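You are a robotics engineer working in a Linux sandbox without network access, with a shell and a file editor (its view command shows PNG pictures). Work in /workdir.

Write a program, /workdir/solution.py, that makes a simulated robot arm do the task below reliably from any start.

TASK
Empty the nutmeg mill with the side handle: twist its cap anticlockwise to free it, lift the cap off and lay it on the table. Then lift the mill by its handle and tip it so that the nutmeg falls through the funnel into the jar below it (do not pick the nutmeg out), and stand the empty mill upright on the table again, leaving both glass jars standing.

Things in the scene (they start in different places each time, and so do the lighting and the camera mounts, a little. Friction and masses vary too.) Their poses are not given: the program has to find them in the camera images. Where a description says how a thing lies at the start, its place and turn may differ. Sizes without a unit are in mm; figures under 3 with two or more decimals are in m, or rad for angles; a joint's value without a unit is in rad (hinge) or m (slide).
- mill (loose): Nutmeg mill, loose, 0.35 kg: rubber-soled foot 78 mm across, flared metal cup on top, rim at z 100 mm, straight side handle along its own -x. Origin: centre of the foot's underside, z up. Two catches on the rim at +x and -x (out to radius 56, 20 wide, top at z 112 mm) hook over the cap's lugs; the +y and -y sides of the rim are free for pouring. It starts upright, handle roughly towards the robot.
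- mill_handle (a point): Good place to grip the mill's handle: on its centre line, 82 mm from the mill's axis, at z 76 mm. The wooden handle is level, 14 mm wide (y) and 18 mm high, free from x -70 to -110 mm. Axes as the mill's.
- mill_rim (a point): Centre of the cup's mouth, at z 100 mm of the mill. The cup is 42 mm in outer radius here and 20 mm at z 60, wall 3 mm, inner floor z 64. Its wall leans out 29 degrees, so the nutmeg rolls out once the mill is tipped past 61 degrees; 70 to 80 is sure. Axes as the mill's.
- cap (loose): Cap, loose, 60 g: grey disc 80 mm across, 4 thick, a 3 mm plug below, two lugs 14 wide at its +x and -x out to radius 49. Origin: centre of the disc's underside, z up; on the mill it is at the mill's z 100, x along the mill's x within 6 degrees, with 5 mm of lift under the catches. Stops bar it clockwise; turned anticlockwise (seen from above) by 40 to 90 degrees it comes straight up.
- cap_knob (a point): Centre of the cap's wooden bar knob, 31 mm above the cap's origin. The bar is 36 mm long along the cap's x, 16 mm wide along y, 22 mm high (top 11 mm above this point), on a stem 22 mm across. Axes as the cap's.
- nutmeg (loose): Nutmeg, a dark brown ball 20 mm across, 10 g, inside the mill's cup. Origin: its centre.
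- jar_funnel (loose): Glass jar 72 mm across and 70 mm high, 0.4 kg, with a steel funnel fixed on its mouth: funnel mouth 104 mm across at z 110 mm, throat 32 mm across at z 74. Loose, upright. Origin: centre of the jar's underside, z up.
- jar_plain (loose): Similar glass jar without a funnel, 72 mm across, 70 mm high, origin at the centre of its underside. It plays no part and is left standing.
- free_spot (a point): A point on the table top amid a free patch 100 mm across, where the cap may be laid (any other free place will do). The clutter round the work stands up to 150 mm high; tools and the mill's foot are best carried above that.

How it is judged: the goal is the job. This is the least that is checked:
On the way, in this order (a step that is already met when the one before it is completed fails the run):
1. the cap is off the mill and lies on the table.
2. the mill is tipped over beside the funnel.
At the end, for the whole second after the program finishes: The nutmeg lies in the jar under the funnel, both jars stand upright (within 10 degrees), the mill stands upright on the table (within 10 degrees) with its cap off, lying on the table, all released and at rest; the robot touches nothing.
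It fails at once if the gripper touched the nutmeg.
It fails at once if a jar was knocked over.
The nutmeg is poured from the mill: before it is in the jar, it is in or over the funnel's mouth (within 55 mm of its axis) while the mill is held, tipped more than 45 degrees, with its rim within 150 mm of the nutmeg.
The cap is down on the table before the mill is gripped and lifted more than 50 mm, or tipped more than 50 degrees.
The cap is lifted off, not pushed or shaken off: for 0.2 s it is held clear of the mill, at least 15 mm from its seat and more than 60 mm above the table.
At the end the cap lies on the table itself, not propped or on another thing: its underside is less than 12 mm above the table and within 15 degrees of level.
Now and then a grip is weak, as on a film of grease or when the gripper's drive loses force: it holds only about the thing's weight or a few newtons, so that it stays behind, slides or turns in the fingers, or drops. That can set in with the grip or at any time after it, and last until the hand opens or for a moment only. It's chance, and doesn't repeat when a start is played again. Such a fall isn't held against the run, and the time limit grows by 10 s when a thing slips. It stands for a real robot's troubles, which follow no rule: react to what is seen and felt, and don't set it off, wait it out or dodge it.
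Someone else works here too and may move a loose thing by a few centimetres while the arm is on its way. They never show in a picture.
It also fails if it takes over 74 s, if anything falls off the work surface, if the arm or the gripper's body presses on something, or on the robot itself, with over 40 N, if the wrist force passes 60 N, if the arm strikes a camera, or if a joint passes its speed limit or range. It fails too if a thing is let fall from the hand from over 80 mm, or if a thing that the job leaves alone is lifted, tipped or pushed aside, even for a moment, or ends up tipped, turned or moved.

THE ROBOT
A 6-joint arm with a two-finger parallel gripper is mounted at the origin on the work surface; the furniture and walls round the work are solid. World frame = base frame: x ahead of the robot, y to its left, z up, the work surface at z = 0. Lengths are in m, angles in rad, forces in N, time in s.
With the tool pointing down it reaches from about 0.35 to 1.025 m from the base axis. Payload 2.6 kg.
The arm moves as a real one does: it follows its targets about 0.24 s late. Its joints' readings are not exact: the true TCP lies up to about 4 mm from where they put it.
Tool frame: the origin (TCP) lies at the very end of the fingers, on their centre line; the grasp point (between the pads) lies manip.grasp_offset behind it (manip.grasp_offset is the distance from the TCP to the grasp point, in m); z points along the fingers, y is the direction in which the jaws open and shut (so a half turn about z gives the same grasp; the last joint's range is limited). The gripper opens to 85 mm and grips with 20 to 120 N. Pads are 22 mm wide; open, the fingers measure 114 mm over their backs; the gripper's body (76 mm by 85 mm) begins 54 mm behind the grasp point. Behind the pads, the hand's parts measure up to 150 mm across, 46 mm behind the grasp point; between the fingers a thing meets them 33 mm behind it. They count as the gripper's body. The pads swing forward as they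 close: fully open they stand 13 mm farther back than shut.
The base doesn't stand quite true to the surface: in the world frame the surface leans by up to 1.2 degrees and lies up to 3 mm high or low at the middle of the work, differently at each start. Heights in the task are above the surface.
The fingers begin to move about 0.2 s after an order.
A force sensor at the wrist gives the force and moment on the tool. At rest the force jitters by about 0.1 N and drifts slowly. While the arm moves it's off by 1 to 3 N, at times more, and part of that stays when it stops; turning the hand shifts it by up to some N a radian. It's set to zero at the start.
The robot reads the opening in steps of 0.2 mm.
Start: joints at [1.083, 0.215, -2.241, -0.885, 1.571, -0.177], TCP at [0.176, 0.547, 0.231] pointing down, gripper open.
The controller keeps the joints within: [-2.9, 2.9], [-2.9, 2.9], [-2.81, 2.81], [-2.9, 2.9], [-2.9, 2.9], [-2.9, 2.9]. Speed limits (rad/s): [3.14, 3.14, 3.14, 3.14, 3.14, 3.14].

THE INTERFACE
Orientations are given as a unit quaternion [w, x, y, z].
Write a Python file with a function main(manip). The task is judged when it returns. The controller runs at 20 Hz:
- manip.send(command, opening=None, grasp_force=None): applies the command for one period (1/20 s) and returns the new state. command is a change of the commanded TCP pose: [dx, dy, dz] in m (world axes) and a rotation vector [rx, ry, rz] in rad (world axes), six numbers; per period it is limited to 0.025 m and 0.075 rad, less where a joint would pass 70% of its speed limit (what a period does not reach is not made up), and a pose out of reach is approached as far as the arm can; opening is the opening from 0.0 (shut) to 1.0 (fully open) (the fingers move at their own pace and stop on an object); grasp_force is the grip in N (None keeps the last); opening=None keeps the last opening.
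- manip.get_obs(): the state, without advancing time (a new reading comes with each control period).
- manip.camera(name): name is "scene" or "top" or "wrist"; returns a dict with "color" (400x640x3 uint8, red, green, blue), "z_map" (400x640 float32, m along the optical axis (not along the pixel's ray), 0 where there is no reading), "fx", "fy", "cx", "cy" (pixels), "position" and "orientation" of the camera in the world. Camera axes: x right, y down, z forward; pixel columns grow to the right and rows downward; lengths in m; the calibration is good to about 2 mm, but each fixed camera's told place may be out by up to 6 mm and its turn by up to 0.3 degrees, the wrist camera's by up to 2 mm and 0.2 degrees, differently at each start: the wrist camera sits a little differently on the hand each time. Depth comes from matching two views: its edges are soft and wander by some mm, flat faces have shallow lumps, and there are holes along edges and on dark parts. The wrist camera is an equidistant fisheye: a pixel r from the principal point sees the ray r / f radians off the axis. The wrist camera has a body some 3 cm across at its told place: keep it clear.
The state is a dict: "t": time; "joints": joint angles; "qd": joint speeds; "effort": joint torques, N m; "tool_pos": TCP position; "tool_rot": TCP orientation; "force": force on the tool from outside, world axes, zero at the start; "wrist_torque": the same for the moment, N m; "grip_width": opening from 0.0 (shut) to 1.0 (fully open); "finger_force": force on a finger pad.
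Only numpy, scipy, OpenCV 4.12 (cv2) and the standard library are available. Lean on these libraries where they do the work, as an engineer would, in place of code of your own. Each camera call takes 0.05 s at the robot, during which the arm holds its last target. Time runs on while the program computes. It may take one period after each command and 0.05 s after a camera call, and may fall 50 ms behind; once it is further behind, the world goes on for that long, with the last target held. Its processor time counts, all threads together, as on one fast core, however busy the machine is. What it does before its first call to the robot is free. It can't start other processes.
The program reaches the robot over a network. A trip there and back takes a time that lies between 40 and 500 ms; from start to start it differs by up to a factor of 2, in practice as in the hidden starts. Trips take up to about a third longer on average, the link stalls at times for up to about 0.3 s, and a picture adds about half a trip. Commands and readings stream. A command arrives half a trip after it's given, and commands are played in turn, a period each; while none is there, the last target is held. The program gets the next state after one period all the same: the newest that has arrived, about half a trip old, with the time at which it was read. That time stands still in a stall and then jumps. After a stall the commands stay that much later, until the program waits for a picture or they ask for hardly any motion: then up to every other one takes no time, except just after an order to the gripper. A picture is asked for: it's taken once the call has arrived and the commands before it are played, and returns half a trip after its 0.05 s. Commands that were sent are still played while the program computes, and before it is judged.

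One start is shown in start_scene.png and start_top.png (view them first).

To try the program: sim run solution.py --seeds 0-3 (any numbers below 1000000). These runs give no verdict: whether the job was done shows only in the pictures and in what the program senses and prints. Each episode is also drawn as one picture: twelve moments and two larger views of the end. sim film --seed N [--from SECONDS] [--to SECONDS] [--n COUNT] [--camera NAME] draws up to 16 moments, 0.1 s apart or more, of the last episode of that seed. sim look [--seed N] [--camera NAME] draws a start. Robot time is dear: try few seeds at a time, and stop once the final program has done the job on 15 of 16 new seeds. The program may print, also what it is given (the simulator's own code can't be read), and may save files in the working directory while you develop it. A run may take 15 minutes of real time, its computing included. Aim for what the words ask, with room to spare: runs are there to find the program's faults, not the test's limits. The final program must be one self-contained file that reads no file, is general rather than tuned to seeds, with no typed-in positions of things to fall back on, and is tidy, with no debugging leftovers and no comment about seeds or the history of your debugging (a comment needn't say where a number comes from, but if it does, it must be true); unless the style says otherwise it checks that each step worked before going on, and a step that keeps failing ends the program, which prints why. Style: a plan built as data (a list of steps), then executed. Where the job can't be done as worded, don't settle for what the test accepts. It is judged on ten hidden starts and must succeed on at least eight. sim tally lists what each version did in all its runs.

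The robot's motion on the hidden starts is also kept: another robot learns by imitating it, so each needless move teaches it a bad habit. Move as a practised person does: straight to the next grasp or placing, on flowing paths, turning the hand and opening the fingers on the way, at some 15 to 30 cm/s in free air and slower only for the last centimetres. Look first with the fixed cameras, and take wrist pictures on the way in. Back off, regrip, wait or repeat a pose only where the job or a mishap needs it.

View /workdir/start_scene.png

View /workdir/start_top.png

```bash
cd /workdir; ls -la; sim --help; sim run --help; sim film --help; sim look --help; nproc; python3 -c "import numpy,scipy,cv2;print(numpy.__version__,scipy.__version__,cv2.__version__)"; python3 -c "import matplotlib"
```

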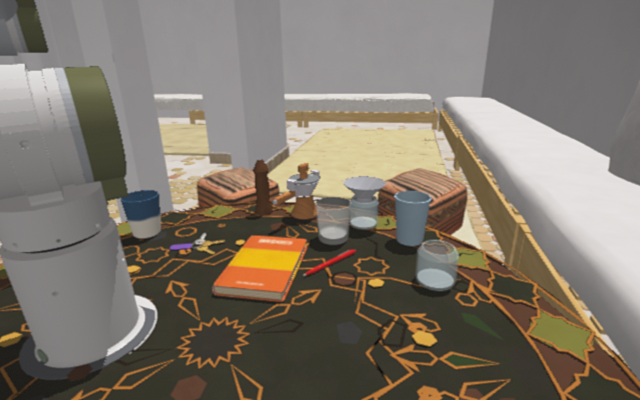

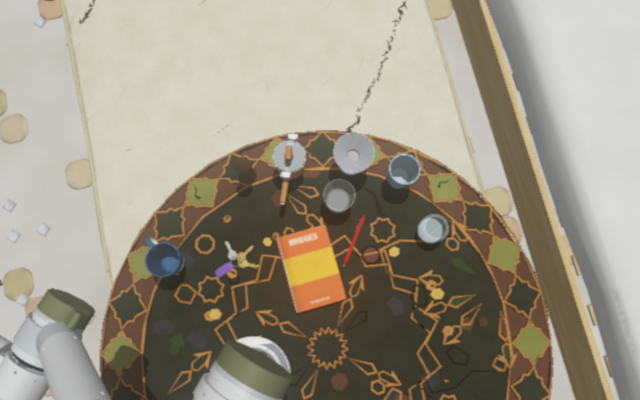

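```text
total 608
drwxr-xr-x  3 agent agent   4096 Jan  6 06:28 .
drwxr-xr-x 23 root  root    4096 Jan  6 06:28 ..
drwxr-xr-x  2 agent agent   4096 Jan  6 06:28 pics
-rw-r--r--  1 agent agent 313702 Jan  1  1970 start_scene.png
-rw-r--r--  1 agent agent 293685 Jan  1  1970 start_top.png
usage: sim [-h] {run,look,film,tally} ...

positional arguments:
  {run,look,film,tally}

options:
  -h, --help            show this help message and exit
usage: sim run [-h] [--seeds SEEDS] [--film] program

positional arguments:
  program

options:
  -h, --help     show this help message and exit
  --seeds SEEDS
  --film
usage: sim film [-h] [--seed SEED] [--from START] [--to STOP] [--n N]
                [--camera CAMERA]

options:
  -h, --help       show this help message and exit
  --seed SEED
  --from START
  --to STOP
  --n N
  --camera CAMERA
usage: sim look [-h] [--seed SEED] [--camera CAMERA]

options:
  -h, --help       show this help message and exit
  --seed SEED
  --camera CAMERA
4
2.3.5 1.16.1 4.12.0
Traceback (most recent call last):
  File "<string>", line 1, in <module>
    import matplotlib
ModuleNotFoundError: No module named 'matplotlib'
```

```bash
cd /workdir; for s in 0 1 2 3 4 5; do sim look --seed $s --camera top; sim look --seed $s --camera scene; done; sim look --seed 0 --camera wrist; ls pics
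```

```text
picture: /workdir/pics/look_1.png
picture: /workdir/pics/look_2.png
picture: /workdir/pics/look_3.png
picture: /workdir/pics/look_4.png
picture: /workdir/pics/look_5.png
picture: /workdir/pics/look_6.png
picture: /workdir/pics/look_7.png
picture: /workdir/pics/look_8.png
picture: /workdir/pics/look_9.png
picture: /workdir/pics/look_10.png
picture: /workdir/pics/look_11.png
picture: /workdir/pics/look_12.png
picture: /workdir/pics/look_13.png
look_1.png
look_10.png
look_11.png
look_12.png
look_13.png
look_2.png
look_3.png
look_4.png
look_5.png
look_6.png
look_7.png
look_8.png
look_9.png
```

```bash
cd /workdir; python3 -c "
import cv2,numpy as np
I=[cv2.imread(f'pics/look_{i}.png') for i in range(1,14)]
print(I[0].shape)
cv2.imwrite('a.png',np.vstack([np.hstack(I[i:i+2]) for i in (0,2,4)]))
cv2.imwrite('b.png',np.vstack([np.hstack(I[i:i+2]) for i in (6,8,10)]))
"
```

View /workdir/a.png

View /workdir/b.png

View /workdir/pics/look_13.png

```text
(400, 640, 3)
```

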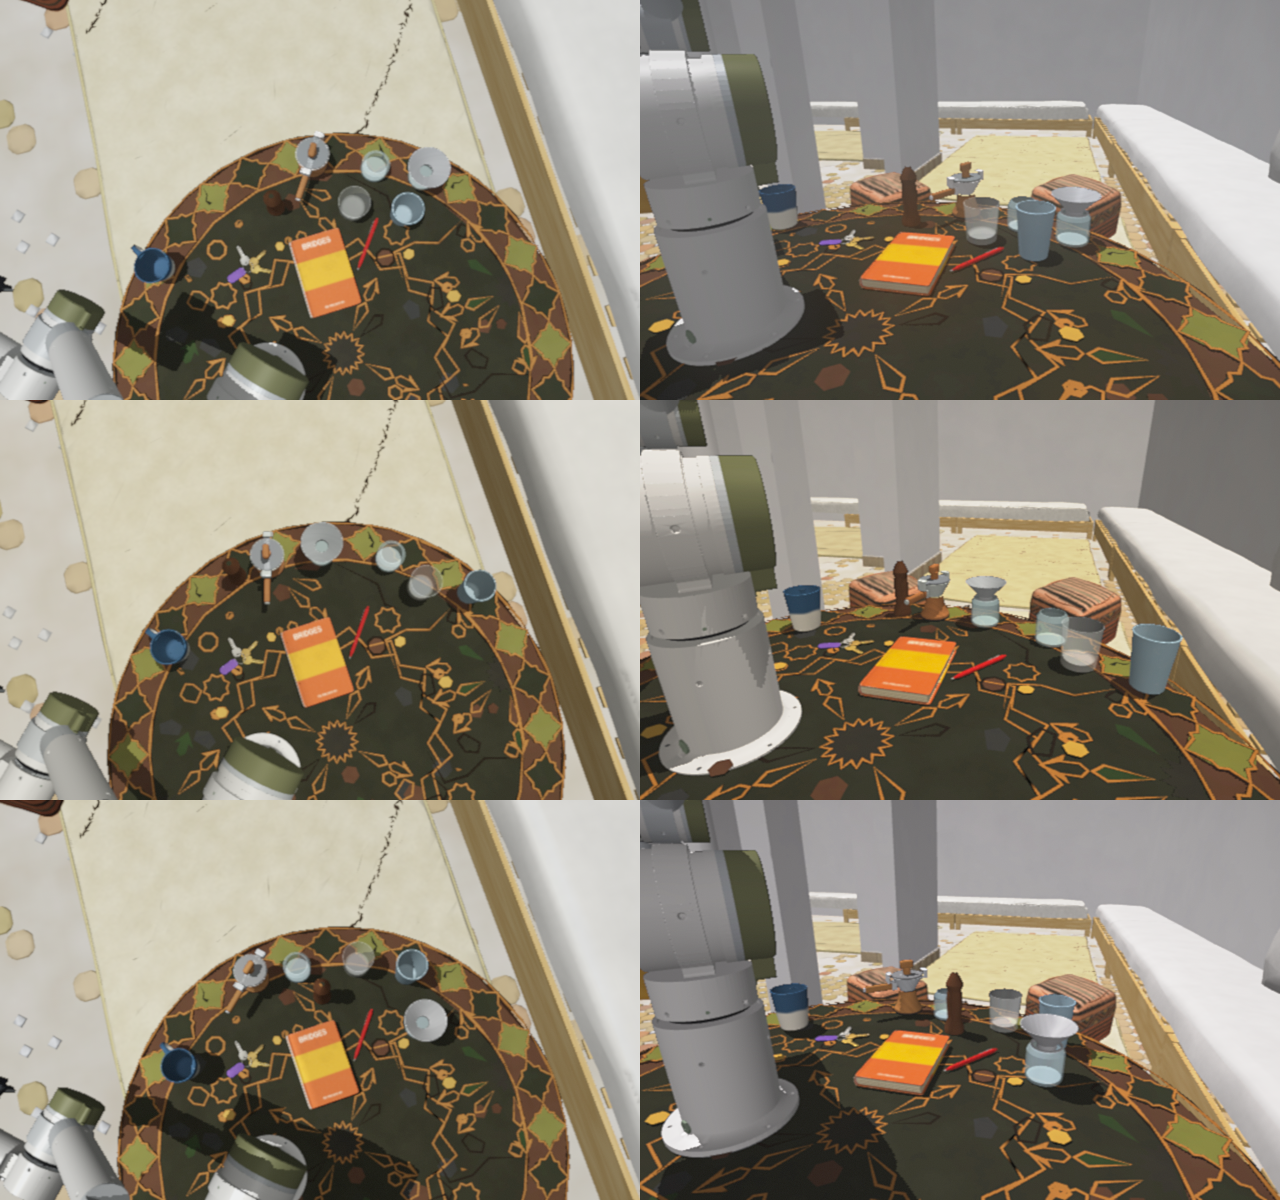

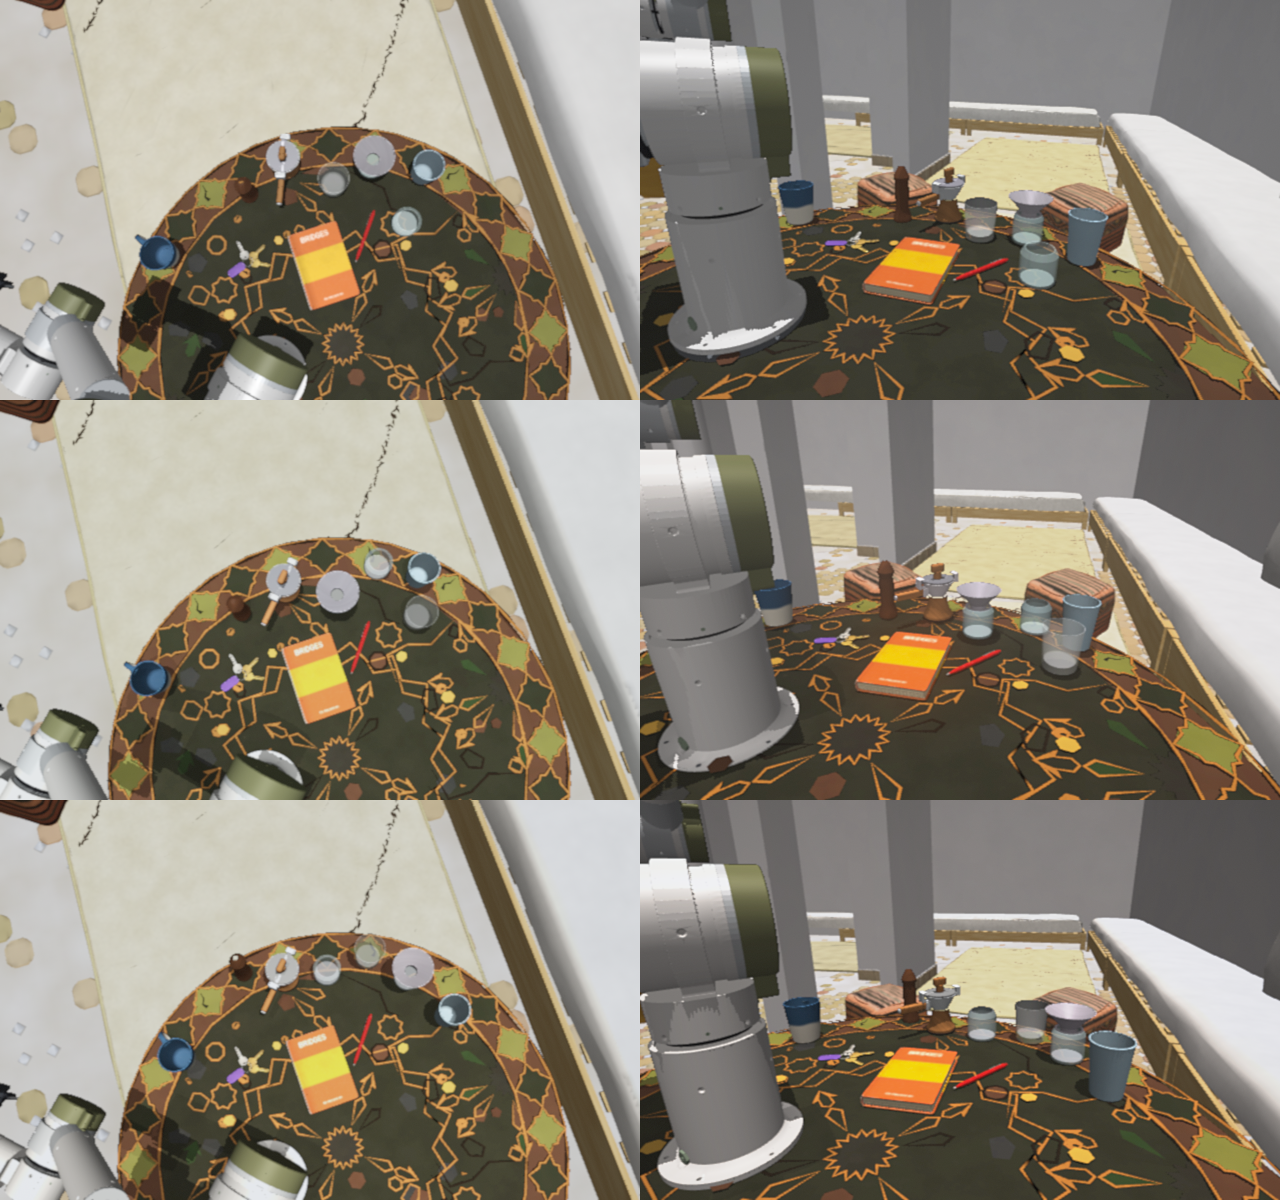

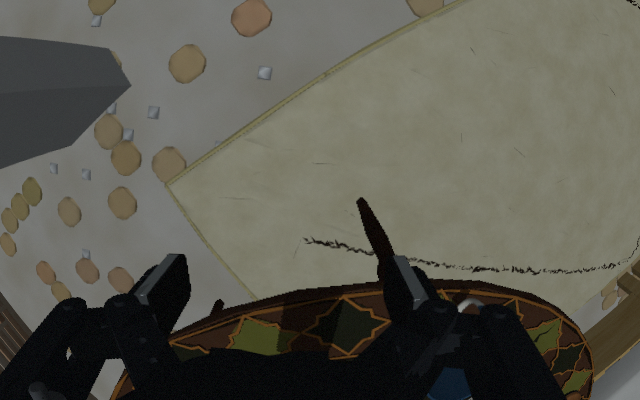

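```bash
cd /workdir; mkdir -p data; cat > cap.py <<'E'
import pickle,time,numpy as np
def main(manip):
    o=manip.get_obs(); print(o, manip.grasp_offset)
    d={}
    for n in ("top","scene","wrist"):
        d[n]=manip.camera(n); print(n,manip.get_obs()['t'],{k:v for k,v in d[n].items() if k not in('color','z_map')})
    d['top2']=manip.camera('top')
    d['obs']=o
    pickle.dump(d,open('data/s_%d.pkl'%(time.time()*1000),'wb'))
    print([a for a in dir(manip) if a[0]!='_'])
E
time sim run cap.py --seeds 0-7; ls data pics
```

```text
seed 0: ran (1.99 s)
  peaks (forces smoothed over 0.04 s; joint_speed as a share of its limit): {'wrist_N': 0.4, 'joint_speed': 0.0}
  printed:
    {'t': 0.0, 'joints': array([ 1.08254336,  0.22109019, -2.24119763, -0.88062674,  1.57083461,
           -0.17751393]), 'qd': array([ 5.92246750e-04,  2.56559179e-03, -6.44746277e-03,  3.02514280e-03,
           -2.19418632e-03,  4.37445724e-05]), 'effort': array([-2.66174303e-01, -3.53565473e+01,  3.15111063e+01, -6.57931577e+00,
           -8.91982715e-03,  9.97354684e-03]), 'tool_pos': array([0.17495402, 0.54587357, 0.22669425]), 'tool_rot': array([ 0.00235797,  0.80799877,  0.58915912, -0.00489395]), 'force': array([0., 0., 0.]), 'wrist_torque': array([-4.00450541e-05, -5.63446704e-04,  3.40834771e-04]), 'finger_force': 0.0, 'grip_width': 1.0001405152224825} 0.0187
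    top 0.125 {'fx': 536.806256229911, 'fy': 536.806256229911, 'cx': 317.99065303750046, 'cy': 195.61289358296006, 'position': array([ 0.20116752, -0.13626778,  1.394862  ]), 'orientation': array([-0.07153668,  0.70439246, -0.70317456,  0.06526329])}
    scene 0.2667 {'fx': 366.8008125275879, 'fy': 366.8008125275879, 'cx': 315.0811966333789, 'cy': 195.42514544613564, 'position': array([-0.24722122, -0.55927655,  0.37313432]), 'orientation': array([-0.51133198,  0.69861057, -0.41733669,  0.27624802])}
    wrist 0.4833 {'fx': 345.5079399855348, 'fy': 345.5079399855348, 'cx': 311.0780287589033, 'cy': 197.80740317911403, 'position': array([0.20883778, 0.61080629, 0.36867469]), 'orientation': array([ 0.14264316,  0.97770478, -0.15231959, -0.0233458 ])}
    ['MotionError', 'camera', 'get_obs', 'grasp_offset', 'send']
seed 1: ran (1.92 s)
  peaks (forces smoothed over 0.04 s; joint_speed as a share of its limit): {'wrist_N': 1.17, 'joint_speed': 0.0}
  printed:
    {'t': 0.0, 'joints': array([ 1.08281045,  0.22065253, -2.24637501, -0.88090353,  1.57088166,
           -0.17749699]), 'qd': array([-0.00062745,  0.00863311, -0.01052133,  0.00866595,  0.00207837,
            0.00142864]), 'effort': array([-1.00582643e+00, -3.44883084e+01,  2.17681018e+01, -6.50332206e+00,
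            2.56767530e-03,  2.32976220e-02]), 'tool_pos': array([0.17355705, 0.54358707, 0.22459403]), 'tool_rot': array([ 0.00331343,  0.8079134 ,  0.58925139, -0.0069106 ]), 'force': array([0., 0., 0.]), 'wrist_torque': array([0.00653067, 0.00435353, 0.00246083]), 'finger_force': 0.0, 'grip_width': 1.0001405152224825} 0.0187
    top 0.1167 {'fx': 536.806256229911, 'fy': 536.806256229911, 'cx': 317.99065303750046, 'cy': 195.61289358296006, 'position': array([ 0.223469  , -0.12991039,  1.39120107]), 'orientation': array([ 0.05181139, -0.6984467 ,  0.71155763, -0.0563341 ])}
    scene 0.275 {'fx': 366.8008125275879, 'fy': 366.8008125275879, 'cx': 315.0811966333789, 'cy': 195.42514544613564, 'position': array([-0.22483248, -0.53629495,  0.38896675]), 'orientation': array([-0.49912848,  0.70975714, -0.41050277,  0.28036232])}
    wrist 0.4333 {'fx': 345.5079399855348, 'fy': 345.5079399855348, 'cx': 311.0780287589033, 'cy': 197.80740317911403, 'position': array([0.20763029, 0.60883544, 0.36572337]), 'orientation': array([ 0.14519195,  0.97734462, -0.15208393, -0.02423348])}
    ['MotionError', 'camera', 'get_obs', 'grasp_offset', 'send']
seed 2: ran (1.99 s)
  peaks (forces smoothed over 0.04 s; joint_speed as a share of its limit): {'wrist_N': 0.06, 'joint_speed': 0.0}
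  printed:
    {'t': 0.0, 'joints': array([ 1.08250091,  0.21505274, -2.24105561, -0.8805324 ,  1.57081895,
           -0.17749187]), 'qd': array([ 5.92673338e-04, -1.48336618e-03,  1.33175299e-03,  8.11511614e-05,
            8.31677072e-04, -1.07704124e-03]), 'effort': array([-9.05407406e-02, -5.77945768e+01,  3.09373571e+01, -6.59707413e+00,
           -4.30471225e-03, -1.79397223e-02]), 'tool_pos': array([0.1752794 , 0.54642714, 0.23014685]), 'tool_rot': array([ 0.0010347 ,  0.80802734,  0.58914014, -0.00215423]), 'force': array([0., 0., 0.]), 'wrist_torque': array([-0.00010025,  0.00094876,  0.00071546]), 'finger_force': 0.0, 'grip_width': 1.0001405152224825} 0.0187
    top 0.2167 {'fx': 536.806256229911, 'fy': 536.806256229911, 'cx': 317.99065303750046, 'cy': 195.61289358296006, 'position': array([ 0.18175114, -0.15859944,  1.41472945]), 'orientation': array([ 0.07479292, -0.69278379,  0.71464822, -0.06111112])}
    scene 0.3583 {'fx': 366.8008125275879, 'fy': 366.8008125275879, 'cx': 315.0811966333789, 'cy': 195.42514544613564, 'position': array([-0.25334956, -0.56065458,  0.37459946]), 'orientation': array([-0.5035772 ,  0.70631388, -0.40772704,  0.28511291])}
    wrist 0.5 {'fx': 345.5079399855348, 'fy': 345.5079399855348, 'cx': 311.0780287589033, 'cy': 197.80740317911403, 'position': array([0.20866946, 0.61051919, 0.37258428]), 'orientation': array([ 0.13977666,  0.9781213 , -0.15245106, -0.02235824])}
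    ['MotionError', 'camera', 'get_obs', 'grasp_offset', 'send']
seed 3: ran (1.84 s)
  peaks (forces smoothed over 0.04 s; joint_speed as a share of its limit): {'wrist_N': 0.05, 'joint_speed': 0.0}
  printed:
    {'t': 0.0, 'joints': array([ 1.08231715,  0.21505121, -2.24106343, -0.88054233,  1.57078596,
           -0.17750029]), 'qd': array([ 3.66315899e-07,  4.59771375e-04,  4.99639396e-04,  2.06984974e-03,
            1.56422108e-04, -1.07905980e-03]), 'effort': array([ 6.54447639e-01, -5.78436350e+01,  3.09200002e+01, -6.55981907e+00,
            2.87861472e-02, -3.56783770e-03]), 'tool_pos': array([0.17538599, 0.54638981, 0.23014635]), 'tool_rot': array([ 0.00104853,  0.80807897,  0.58906933, -0.00214548]), 'force': array([0., 0., 0.]), 'wrist_torque': array([-0.00514123,  0.00080526,  0.00391929]), 'finger_force': 0.0, 'grip_width': 1.0001405152224825} 0.0187
    top 0.1083 {'fx': 536.806256229911, 'fy': 536.806256229911, 'cx': 317.99065303750046, 'cy': 195.61289358296006, 'position': array([ 0.17403608, -0.14748785,  1.40381748]), 'orientation': array([ 0.07278097, -0.69901542,  0.70833188, -0.0659266 ])}
    scene 0.25 {'fx': 366.8008125275879, 'fy': 366.8008125275879, 'cx': 315.0811966333789, 'cy': 195.42514544613564, 'position': array([-0.24995916, -0.54589766,  0.36931356]), 'orientation': array([-0.50767826,  0.71298432, -0.38341631,  0.29480177])}
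    wrist 0.3833 {'fx': 345.5079399855348, 'fy': 345.5079399855348, 'cx': 311.0780287589033, 'cy': 197.80740317911403, 'position': array([0.20877872, 0.61047542, 0.37257758]), 'orientation': array([ 0.13978662,  0.97810626, -0.15253964, -0.02234949])}
    ['MotionError', 'camera', 'get_obs', 'grasp_offset', 'send']
seed 4: ran (1.81 s)
  peaks (forces smoothed over 0.04 s; joint_speed as a share of its limit): {'wrist_N': 0.38, 'joint_speed': 0.0}
  printed:
    {'t': 0.0, 'joints': array([ 1.08266096,  0.22097381, -2.24119725, -0.88062306,  1.57084536,
           -0.17750073]), 'qd': array([-0.00029991,  0.00336706, -0.00577396,  0.00365187, -0.00077572,
            0.00025371]), 'effort': array([-7.75783479e-01, -3.46884999e+01,  3.18855766e+01, -6.57792103e+00,
           -3.87836320e-02, -1.36518518e-02]), 'tool_pos': array([0.17489261, 0.54590487, 0.22675923]), 'tool_rot': array([ 0.00232873,  0.80796828,  0.58920146, -0.00484531]), 'force': array([0., 0., 0.]), 'wrist_torque': array([ 0.00091202, -0.00170577,  0.00798217]), 'finger_force': 0.0, 'grip_width': 1.0001405152224825} 0.0187
    top 0.1083 {'fx': 536.806256229911, 'fy': 536.806256229911, 'cx': 317.99065303750046, 'cy': 195.61289358296006, 'position': array([ 0.21894086, -0.12833297,  1.38978887]), 'orientation': array([ 0.06157196, -0.69283005,  0.71519175, -0.06852863])}
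    scene 0.225 {'fx': 366.8008125275879, 'fy': 366.8008125275879, 'cx': 315.0811966333789, 'cy': 195.42514544613564, 'position': array([-0.23118945, -0.53147895,  0.41151155]), 'orientation': array([-0.48342343,  0.71745888, -0.41536933,  0.28111003])}
    wrist 0.3583 {'fx': 345.5079399855348, 'fy': 345.5079399855348, 'cx': 311.0780287589033, 'cy': 197.80740317911403, 'position': array([0.20872783, 0.61085862, 0.36887969]), 'orientation': array([ 0.1424667 ,  0.97774511, -0.15223476, -0.0232875 ])}
    ['MotionError', 'camera', 'get_obs', 'grasp_offset', 'send']
seed 5: ran (2.04 s)
  peaks (forces smoothed over 0.04 s; joint_speed as a share of its limit): {'wrist_N': 0.41, 'joint_speed': 0.0}
  printed:
    {'t': 0.0, 'joints': array([ 1.08255721,  0.22112369, -2.24120742, -0.88064479,  1.57084675,
           -0.17750882]), 'qd': array([ 1.19227125e-05,  4.93025137e-03, -5.91801449e-03,  1.13629352e-03,
           -9.11518936e-05,  5.97678699e-05]), 'effort': array([-4.72986922e-02, -3.56818172e+01,  3.13639192e+01, -6.55748673e+00,
           -4.50649893e-02,  1.16376275e-02]), 'tool_pos': array([0.17494195, 0.54587368, 0.22667496]), 'tool_rot': array([ 0.00235807,  0.80799616,  0.58916259, -0.00490794]), 'force': array([0., 0., 0.]), 'wrist_torque': array([-0.00768197, -0.00270183, -0.00065538]), 'finger_force': 0.0, 'grip_width': 1.0001405152224825} 0.0187
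    top 0.1 {'fx': 536.806256229911, 'fy': 536.806256229911, 'cx': 317.99065303750046, 'cy': 195.61289358296006, 'position': array([ 0.17759754, -0.15733584,  1.4132407 ]), 'orientation': array([ 0.07664811, -0.68932899,  0.71744825, -0.06495093])}
    scene 0.4583 {'fx': 366.8008125275879, 'fy': 366.8008125275879, 'cx': 315.0811966333789, 'cy': 195.42514544613564, 'position': array([-0.24031295, -0.53383367,  0.3687866 ]), 'orientation': array([-0.51873873,  0.69060268, -0.41245515,  0.28958386])}
    wrist 0.6 {'fx': 345.5079399855348, 'fy': 345.5079399855348, 'cx': 311.0780287589033, 'cy': 197.80740317911403, 'position': array([0.2088232 , 0.61082793, 0.3686957 ]), 'orientation': array([ 0.14261504,  0.97771132, -0.15230435, -0.02334328])}
    ['MotionError', 'camera', 'get_obs', 'grasp_offset', 'send']
seed 6: ran (1.95 s)
  peaks (forces smoothed over 0.04 s; joint_speed as a share of its limit): {'wrist_N': 0.06, 'joint_speed': 0.0}
  printed:
    {'t': 0.0, 'joints': array([ 1.08266935,  0.21504571, -2.24105666, -0.88053371,  1.57084678,
           -0.17749273]), 'qd': array([ 1.27415450e-04,  8.14710519e-04,  2.58002148e-04,  2.35451477e-04,
           -1.08677058e-05,  3.82567803e-04]), 'effort': array([-9.20629419e-01, -5.70900882e+01,  3.13044297e+01, -6.57151689e+00,
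            9.92648334e-04,  1.11854617e-02]), 'tool_pos': array([0.17518171, 0.54646014, 0.23015063]), 'tool_rot': array([ 0.00102077,  0.8079775 ,  0.58920851, -0.00215695]), 'force': array([0., 0., 0.]), 'wrist_torque': array([ 0.00095016, -0.00514089,  0.00354484]), 'finger_force': 0.0, 'grip_width': 1.0001405152224825} 0.0187
    top 0.1333 {'fx': 536.806256229911, 'fy': 536.806256229911, 'cx': 317.99065303750046, 'cy': 195.61289358296006, 'position': array([ 0.20506612, -0.15669701,  1.42091246]), 'orientation': array([-0.06270737,  0.71262088, -0.69631232,  0.05821015])}
    scene 0.2917 {'fx': 366.8008125275879, 'fy': 366.8008125275879, 'cx': 315.0811966333789, 'cy': 195.42514544613564, 'position': array([-0.22382301, -0.52863888,  0.41081802]), 'orientation': array([-0.50014182,  0.7055477 , -0.41922628,  0.27624252])}
    wrist 0.45 {'fx': 345.5079399855348, 'fy': 345.5079399855348, 'cx': 311.0780287589033, 'cy': 197.80740317911403, 'position': array([0.20856294, 0.6105545 , 0.37258134]), 'orientation': array([ 0.13977738,  0.97813454, -0.15236525, -0.0223591 ])}
    ['MotionError', 'camera', 'get_obs', 'grasp_offset', 'send']
seed 7: ran (1.78 s)
  peaks (forces smoothed over 0.04 s; joint_speed as a share of its limit): {'wrist_N': 0.06, 'joint_speed': 0.0}
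  printed:
    {'t': 0.0, 'joints': array([ 1.08242649,  0.21505261, -2.24106154, -0.88054099,  1.57081644,
           -0.17750688]), 'qd': array([ 0.00033467, -0.0004462 ,  0.00011794,  0.0007564 ,  0.00224984,
           -0.00143709]), 'effort': array([ 1.67756536e-01, -5.79851527e+01,  3.08125858e+01, -6.53584868e+00,
           -2.45221799e-02, -3.47487355e-02]), 'tool_pos': array([0.17532009, 0.54641287, 0.23014614]), 'tool_rot': array([ 0.00103512,  0.80804484,  0.58911614, -0.00215248]), 'force': array([0., 0., 0.]), 'wrist_torque': array([ 0.00605816, -0.00211162, -0.00559352]), 'finger_force': 0.0, 'grip_width': 1.0001405152224825} 0.0187
    top 0.0917 {'fx': 536.806256229911, 'fy': 536.806256229911, 'cx': 317.99065303750046, 'cy': 195.61289358296006, 'position': array([ 0.18881095, -0.14498147,  1.38338428]), 'orientation': array([ 0.06253895, -0.69874686,  0.70923436, -0.06948623])}
    scene 0.225 {'fx': 366.8008125275879, 'fy': 366.8008125275879, 'cx': 315.0811966333789, 'cy': 195.42514544613564, 'position': array([-0.2647167 , -0.55438027,  0.35992351]), 'orientation': array([-0.52122432,  0.68447553, -0.41401066,  0.29734431])}
    wrist 0.3333 {'fx': 345.5079399855348, 'fy': 345.5079399855348, 'cx': 311.0780287589033, 'cy': 197.80740317911403, 'position': array([0.20870386, 0.61049833, 0.37256916]), 'orientation': array([ 0.13979225,  0.97811453, -0.15247947, -0.02236282])}
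    ['MotionError', 'camera', 'get_obs', 'grasp_offset', 'send']
8 run
data:
s_1799217013187.pkl
s_1799217013281.pkl
s_1799217013526.pkl
s_1799217013543.pkl
s_1799217021978.pkl
s_1799217022560.pkl
s_1799217025907.pkl
s_1799217026005.pkl

pics:
look_1.png
look_10.png
look_11.png
look_12.png
look_13.png
look_2.png
look_3.png
look_4.png
look_5.png
look_6.png
look_7.png
look_8.png
look_9.png

real	0m23.638s
user	0m0.026s
sys	0m0.009s
```

```bash
cd /workdir; cat > u.py <<'E'
import pickle,glob,numpy as np,cv2
from scipy.spatial.transform import Rotation as R
def rot(q): return R.from_quat([q[1],q[2],q[3],q[0]])
def cloud(c,fish=False):
    v,u=np.mgrid[:400,:640]; x=(u-c['cx'])/c['fx']; y=(v-c['cy'])/c['fy']
    if fish:
        r=np.hypot(x,y)+1e-9; k=np.tan(np.minimum(r,1.5))/r; x=x*k;y=y*k
    z=c['z_map']; P=np.stack([x*z,y*z,z],-1)
    return P@rot(c['orientation']).as_matrix().T+c['position'], z>0
def hmap(P,col,x0=.2,x1=.7,y0=-.5,y1=.3,res=.001,zmax=.16,s=1):
    H=int((x1-x0)/res);W=int((y1-y0)/res)
    im=np.zeros((H,W,3),np.uint8);ic=im.copy()
    k=np.argsort(P[:,2]);P=P[k];col=col[k]
    i=((x1-P[:,0])/res).astype(int);j=((y1-P[:,1])/res).astype(int)
    m=(i>=0)&(i<H-s)&(j>=0)&(j<W-s)&(P[:,2]>-.03)&(P[:,2]<.2)
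    c=cv2.applyColorMap(np.clip((P[m,2]+.01)/(zmax+.01)*255,0,255).astype(np.uint8)[:,None],cv2.COLORMAP_TURBO)[:,0]
    for a in range(s):
      for b in range(s):
        im[i[m]+a,j[m]+b]=c; ic[i[m]+a,j[m]+b]=col[m][:,::-1]
    return im,ic
E
python3 -c "
from u import *
F=sorted(glob.glob('data/s_*'))
rows=[]
for f in F[:3]:
    d=pickle.load(open(f,'rb'));r=[]
    for n in('top','scene'):
        P,m=cloud(d[n]);a,b=hmap(P[m],d[n]['color'][m],s=3,x0=.25,x1=.65);r.append(a)
    rows.append(np.hstack(r))
cv2.imwrite('a.png',np.vstack(rows))
d=pickle.load(open(F[0],'rb'))
r=[]
for n,sl in(('top',np.s_[110:250,220:480]),('scene',np.s_[140:280,240:500])):
    P,m=cloud(d[n]);h=cv2.applyColorMap(np.clip((P[...,2]+.01)/.17*255,0,255).astype(np.uint8),cv2.COLORMAP_TURBO);h[~m]=0
    r.append(np.hstack([cv2.resize(x[sl],None,fx=3,fy=3,interpolation=0) for x in(d[n]['color'][...,::-1],h)]))
cv2.imwrite('b.png',np.vstack(r))
o=d['obs'];w=d['wrist'];T=rot(o['tool_rot'])
print(T.inv().apply(w['position']-o['tool_pos']),(T.inv()*rot(w['orientation'])).as_matrix(),T.as_matrix())
"
```

View /workdir/a.png

View /workdir/b.png

```text
[ 0.07055895  0.01206263 -0.14277472] [[ 1.41264295e-03 -9.61227013e-01 -2.75754662e-01]
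 [ 9.99998975e-01  1.42256971e-03  1.64019226e-04]
 [ 2.34620519e-04 -2.75754611e-01  9.61228037e-01]] [[ 3.05985451e-01  9.52033572e-01 -2.23213006e-03]
 [ 9.52024573e-01 -3.05992458e-01 -4.22226623e-03]
 [-4.70275416e-03 -8.33090636e-04 -9.99988595e-01]]
```

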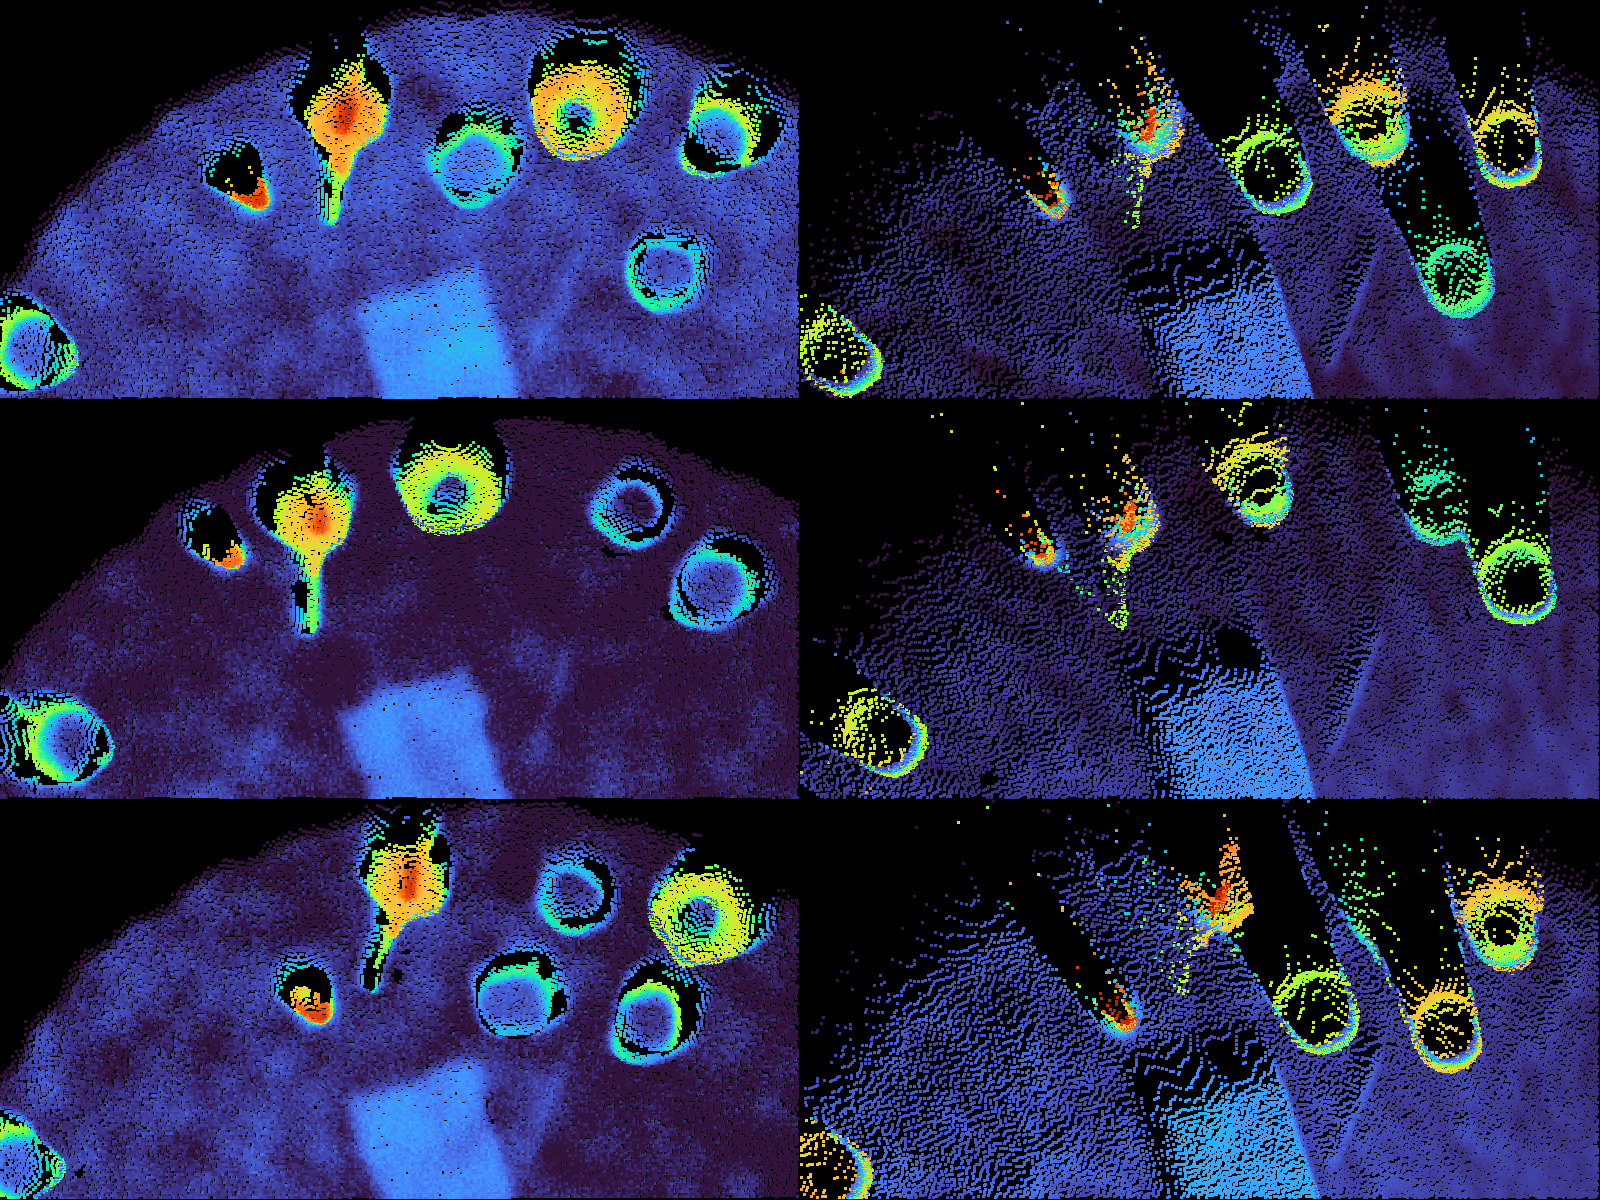

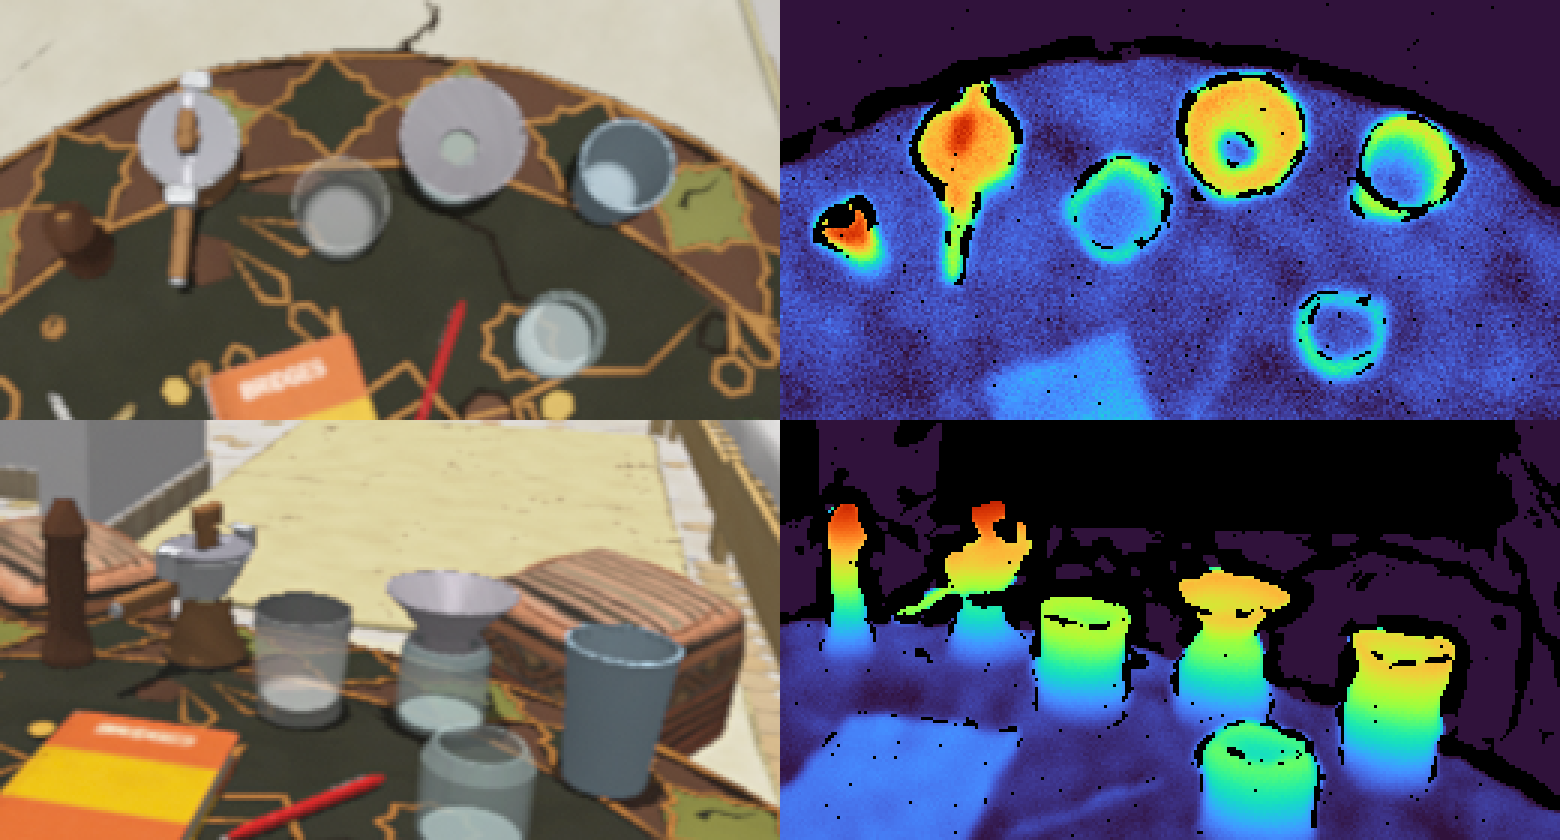

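```bash
cd /workdir; cat > ex.py <<'E'
import pickle,time,numpy as np,cv2
from scipy.spatial.transform import Rotation as R
def rot(q): return R.from_quat([q[1],q[2],q[3],q[0]])
def cloud(c):
    v,u=np.mgrid[:400,:640]; x=(u-c['cx'])/c['fx']; y=(v-c['cy'])/c['fy']
    z=c['z_map']; P=np.stack([x*z,y*z,z],-1)
    return (P@rot(c['orientation']).as_matrix().T+c['position'])[z>0]
def down(yaw): return R.from_euler('z',yaw)*R.from_euler('x',np.pi)
def main(manip):
    o=manip.get_obs(); S=dict(p=o['tool_pos'].copy(),r=rot(o['tool_rot'])); log=[];pics=[]
    def pic(n,tag):
        c=manip.camera(n);pics.append((tag,n,c,manip.get_obs()));return c
    def go(p,r,T,op=None,hold=0):
        p0,r0=S['p'],S['r'];rv=(r*r0.inv()).as_rotvec();n=int(T*20)
        for i in range(1,n+1+hold):
            s=min(i/n,1);s=s*s*(3-2*s);pp=p0+s*(np.array(p)-p0);rr=R.from_rotvec(rv*s)*r0
            o=manip.send(np.r_[pp-S['p'],(rr*S['r'].inv()).as_rotvec()],opening=op);S['p']=pp;S['r']=rr
            log.append((pp,rr.as_quat(),o))
    P=cloud(pic('top','start'));pic('scene','start')
    Q=P[(P[:,0]>.4)&(P[:,0]<.7)&(abs(P[:,1])<.3)&(P[:,2]>.09)&(P[:,2]<.16)]
    from scipy.spatial import cKDTree
    K=Q[Q[:,2]>.125];n=cKDTree(Q[:,:2]).query_ball_point(K[:,:2],.035,return_length=True);m=K[np.argmax(n)][:2];print(m)
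    go([m[0]-.08,m[1]+.15,.28],down(.3),2.2);pic('wrist','moving')
    go([m[0],m[1],.26],down(0),1.2,op=.55,hold=8);pic('wrist','z26');pic('top','z26')
    go([m[0],m[1],.20],down(0),.7,hold=8);pic('wrist','z20')
    go([m[0],m[1],.165],down(0),.6,hold=8);pic('wrist','z165');pic('scene','z165')
    go([m[0]-.08,m[1],.19],down(0),.8,op=.4,hold=8);pic('wrist','handle');pic('scene','handle');pic('top','handle')
    go([m[0]-.1,m[1]+.15,.19],down(.8),1.2,hold=8);pic('wrist','free');pic('top','free');pic('scene','free')
    go([.45,-.15,.28],down(-.3),1.8,op=.16,hold=8);pic('wrist','fun');pic('top','fun');pic('scene','fun')
    go([.47,-.15,.30],R.from_euler('z',.3)*R.from_euler('x',1.1)*down(0),3,hold=10);pic('scene','roll');pic('top','roll')
    pickle.dump((log,pics),open('data/ex.pkl','wb'))
E
sim run ex.py --seeds 0; ls pics/run
```

```text
seed 0: ran (19.3 s, 0.2 s of it while the program computed)
  peaks (forces smoothed over 0.04 s; joint_speed as a share of its limit): {'wrist_N': 1.14, 'joint_speed': 0.28}
  printed:
    [ 0.56163897 -0.10740374]
seed 0 drawn, picture: /workdir/pics/film_9_0.png
1 run
ls: cannot access 'pics/run': No such file or directory
```

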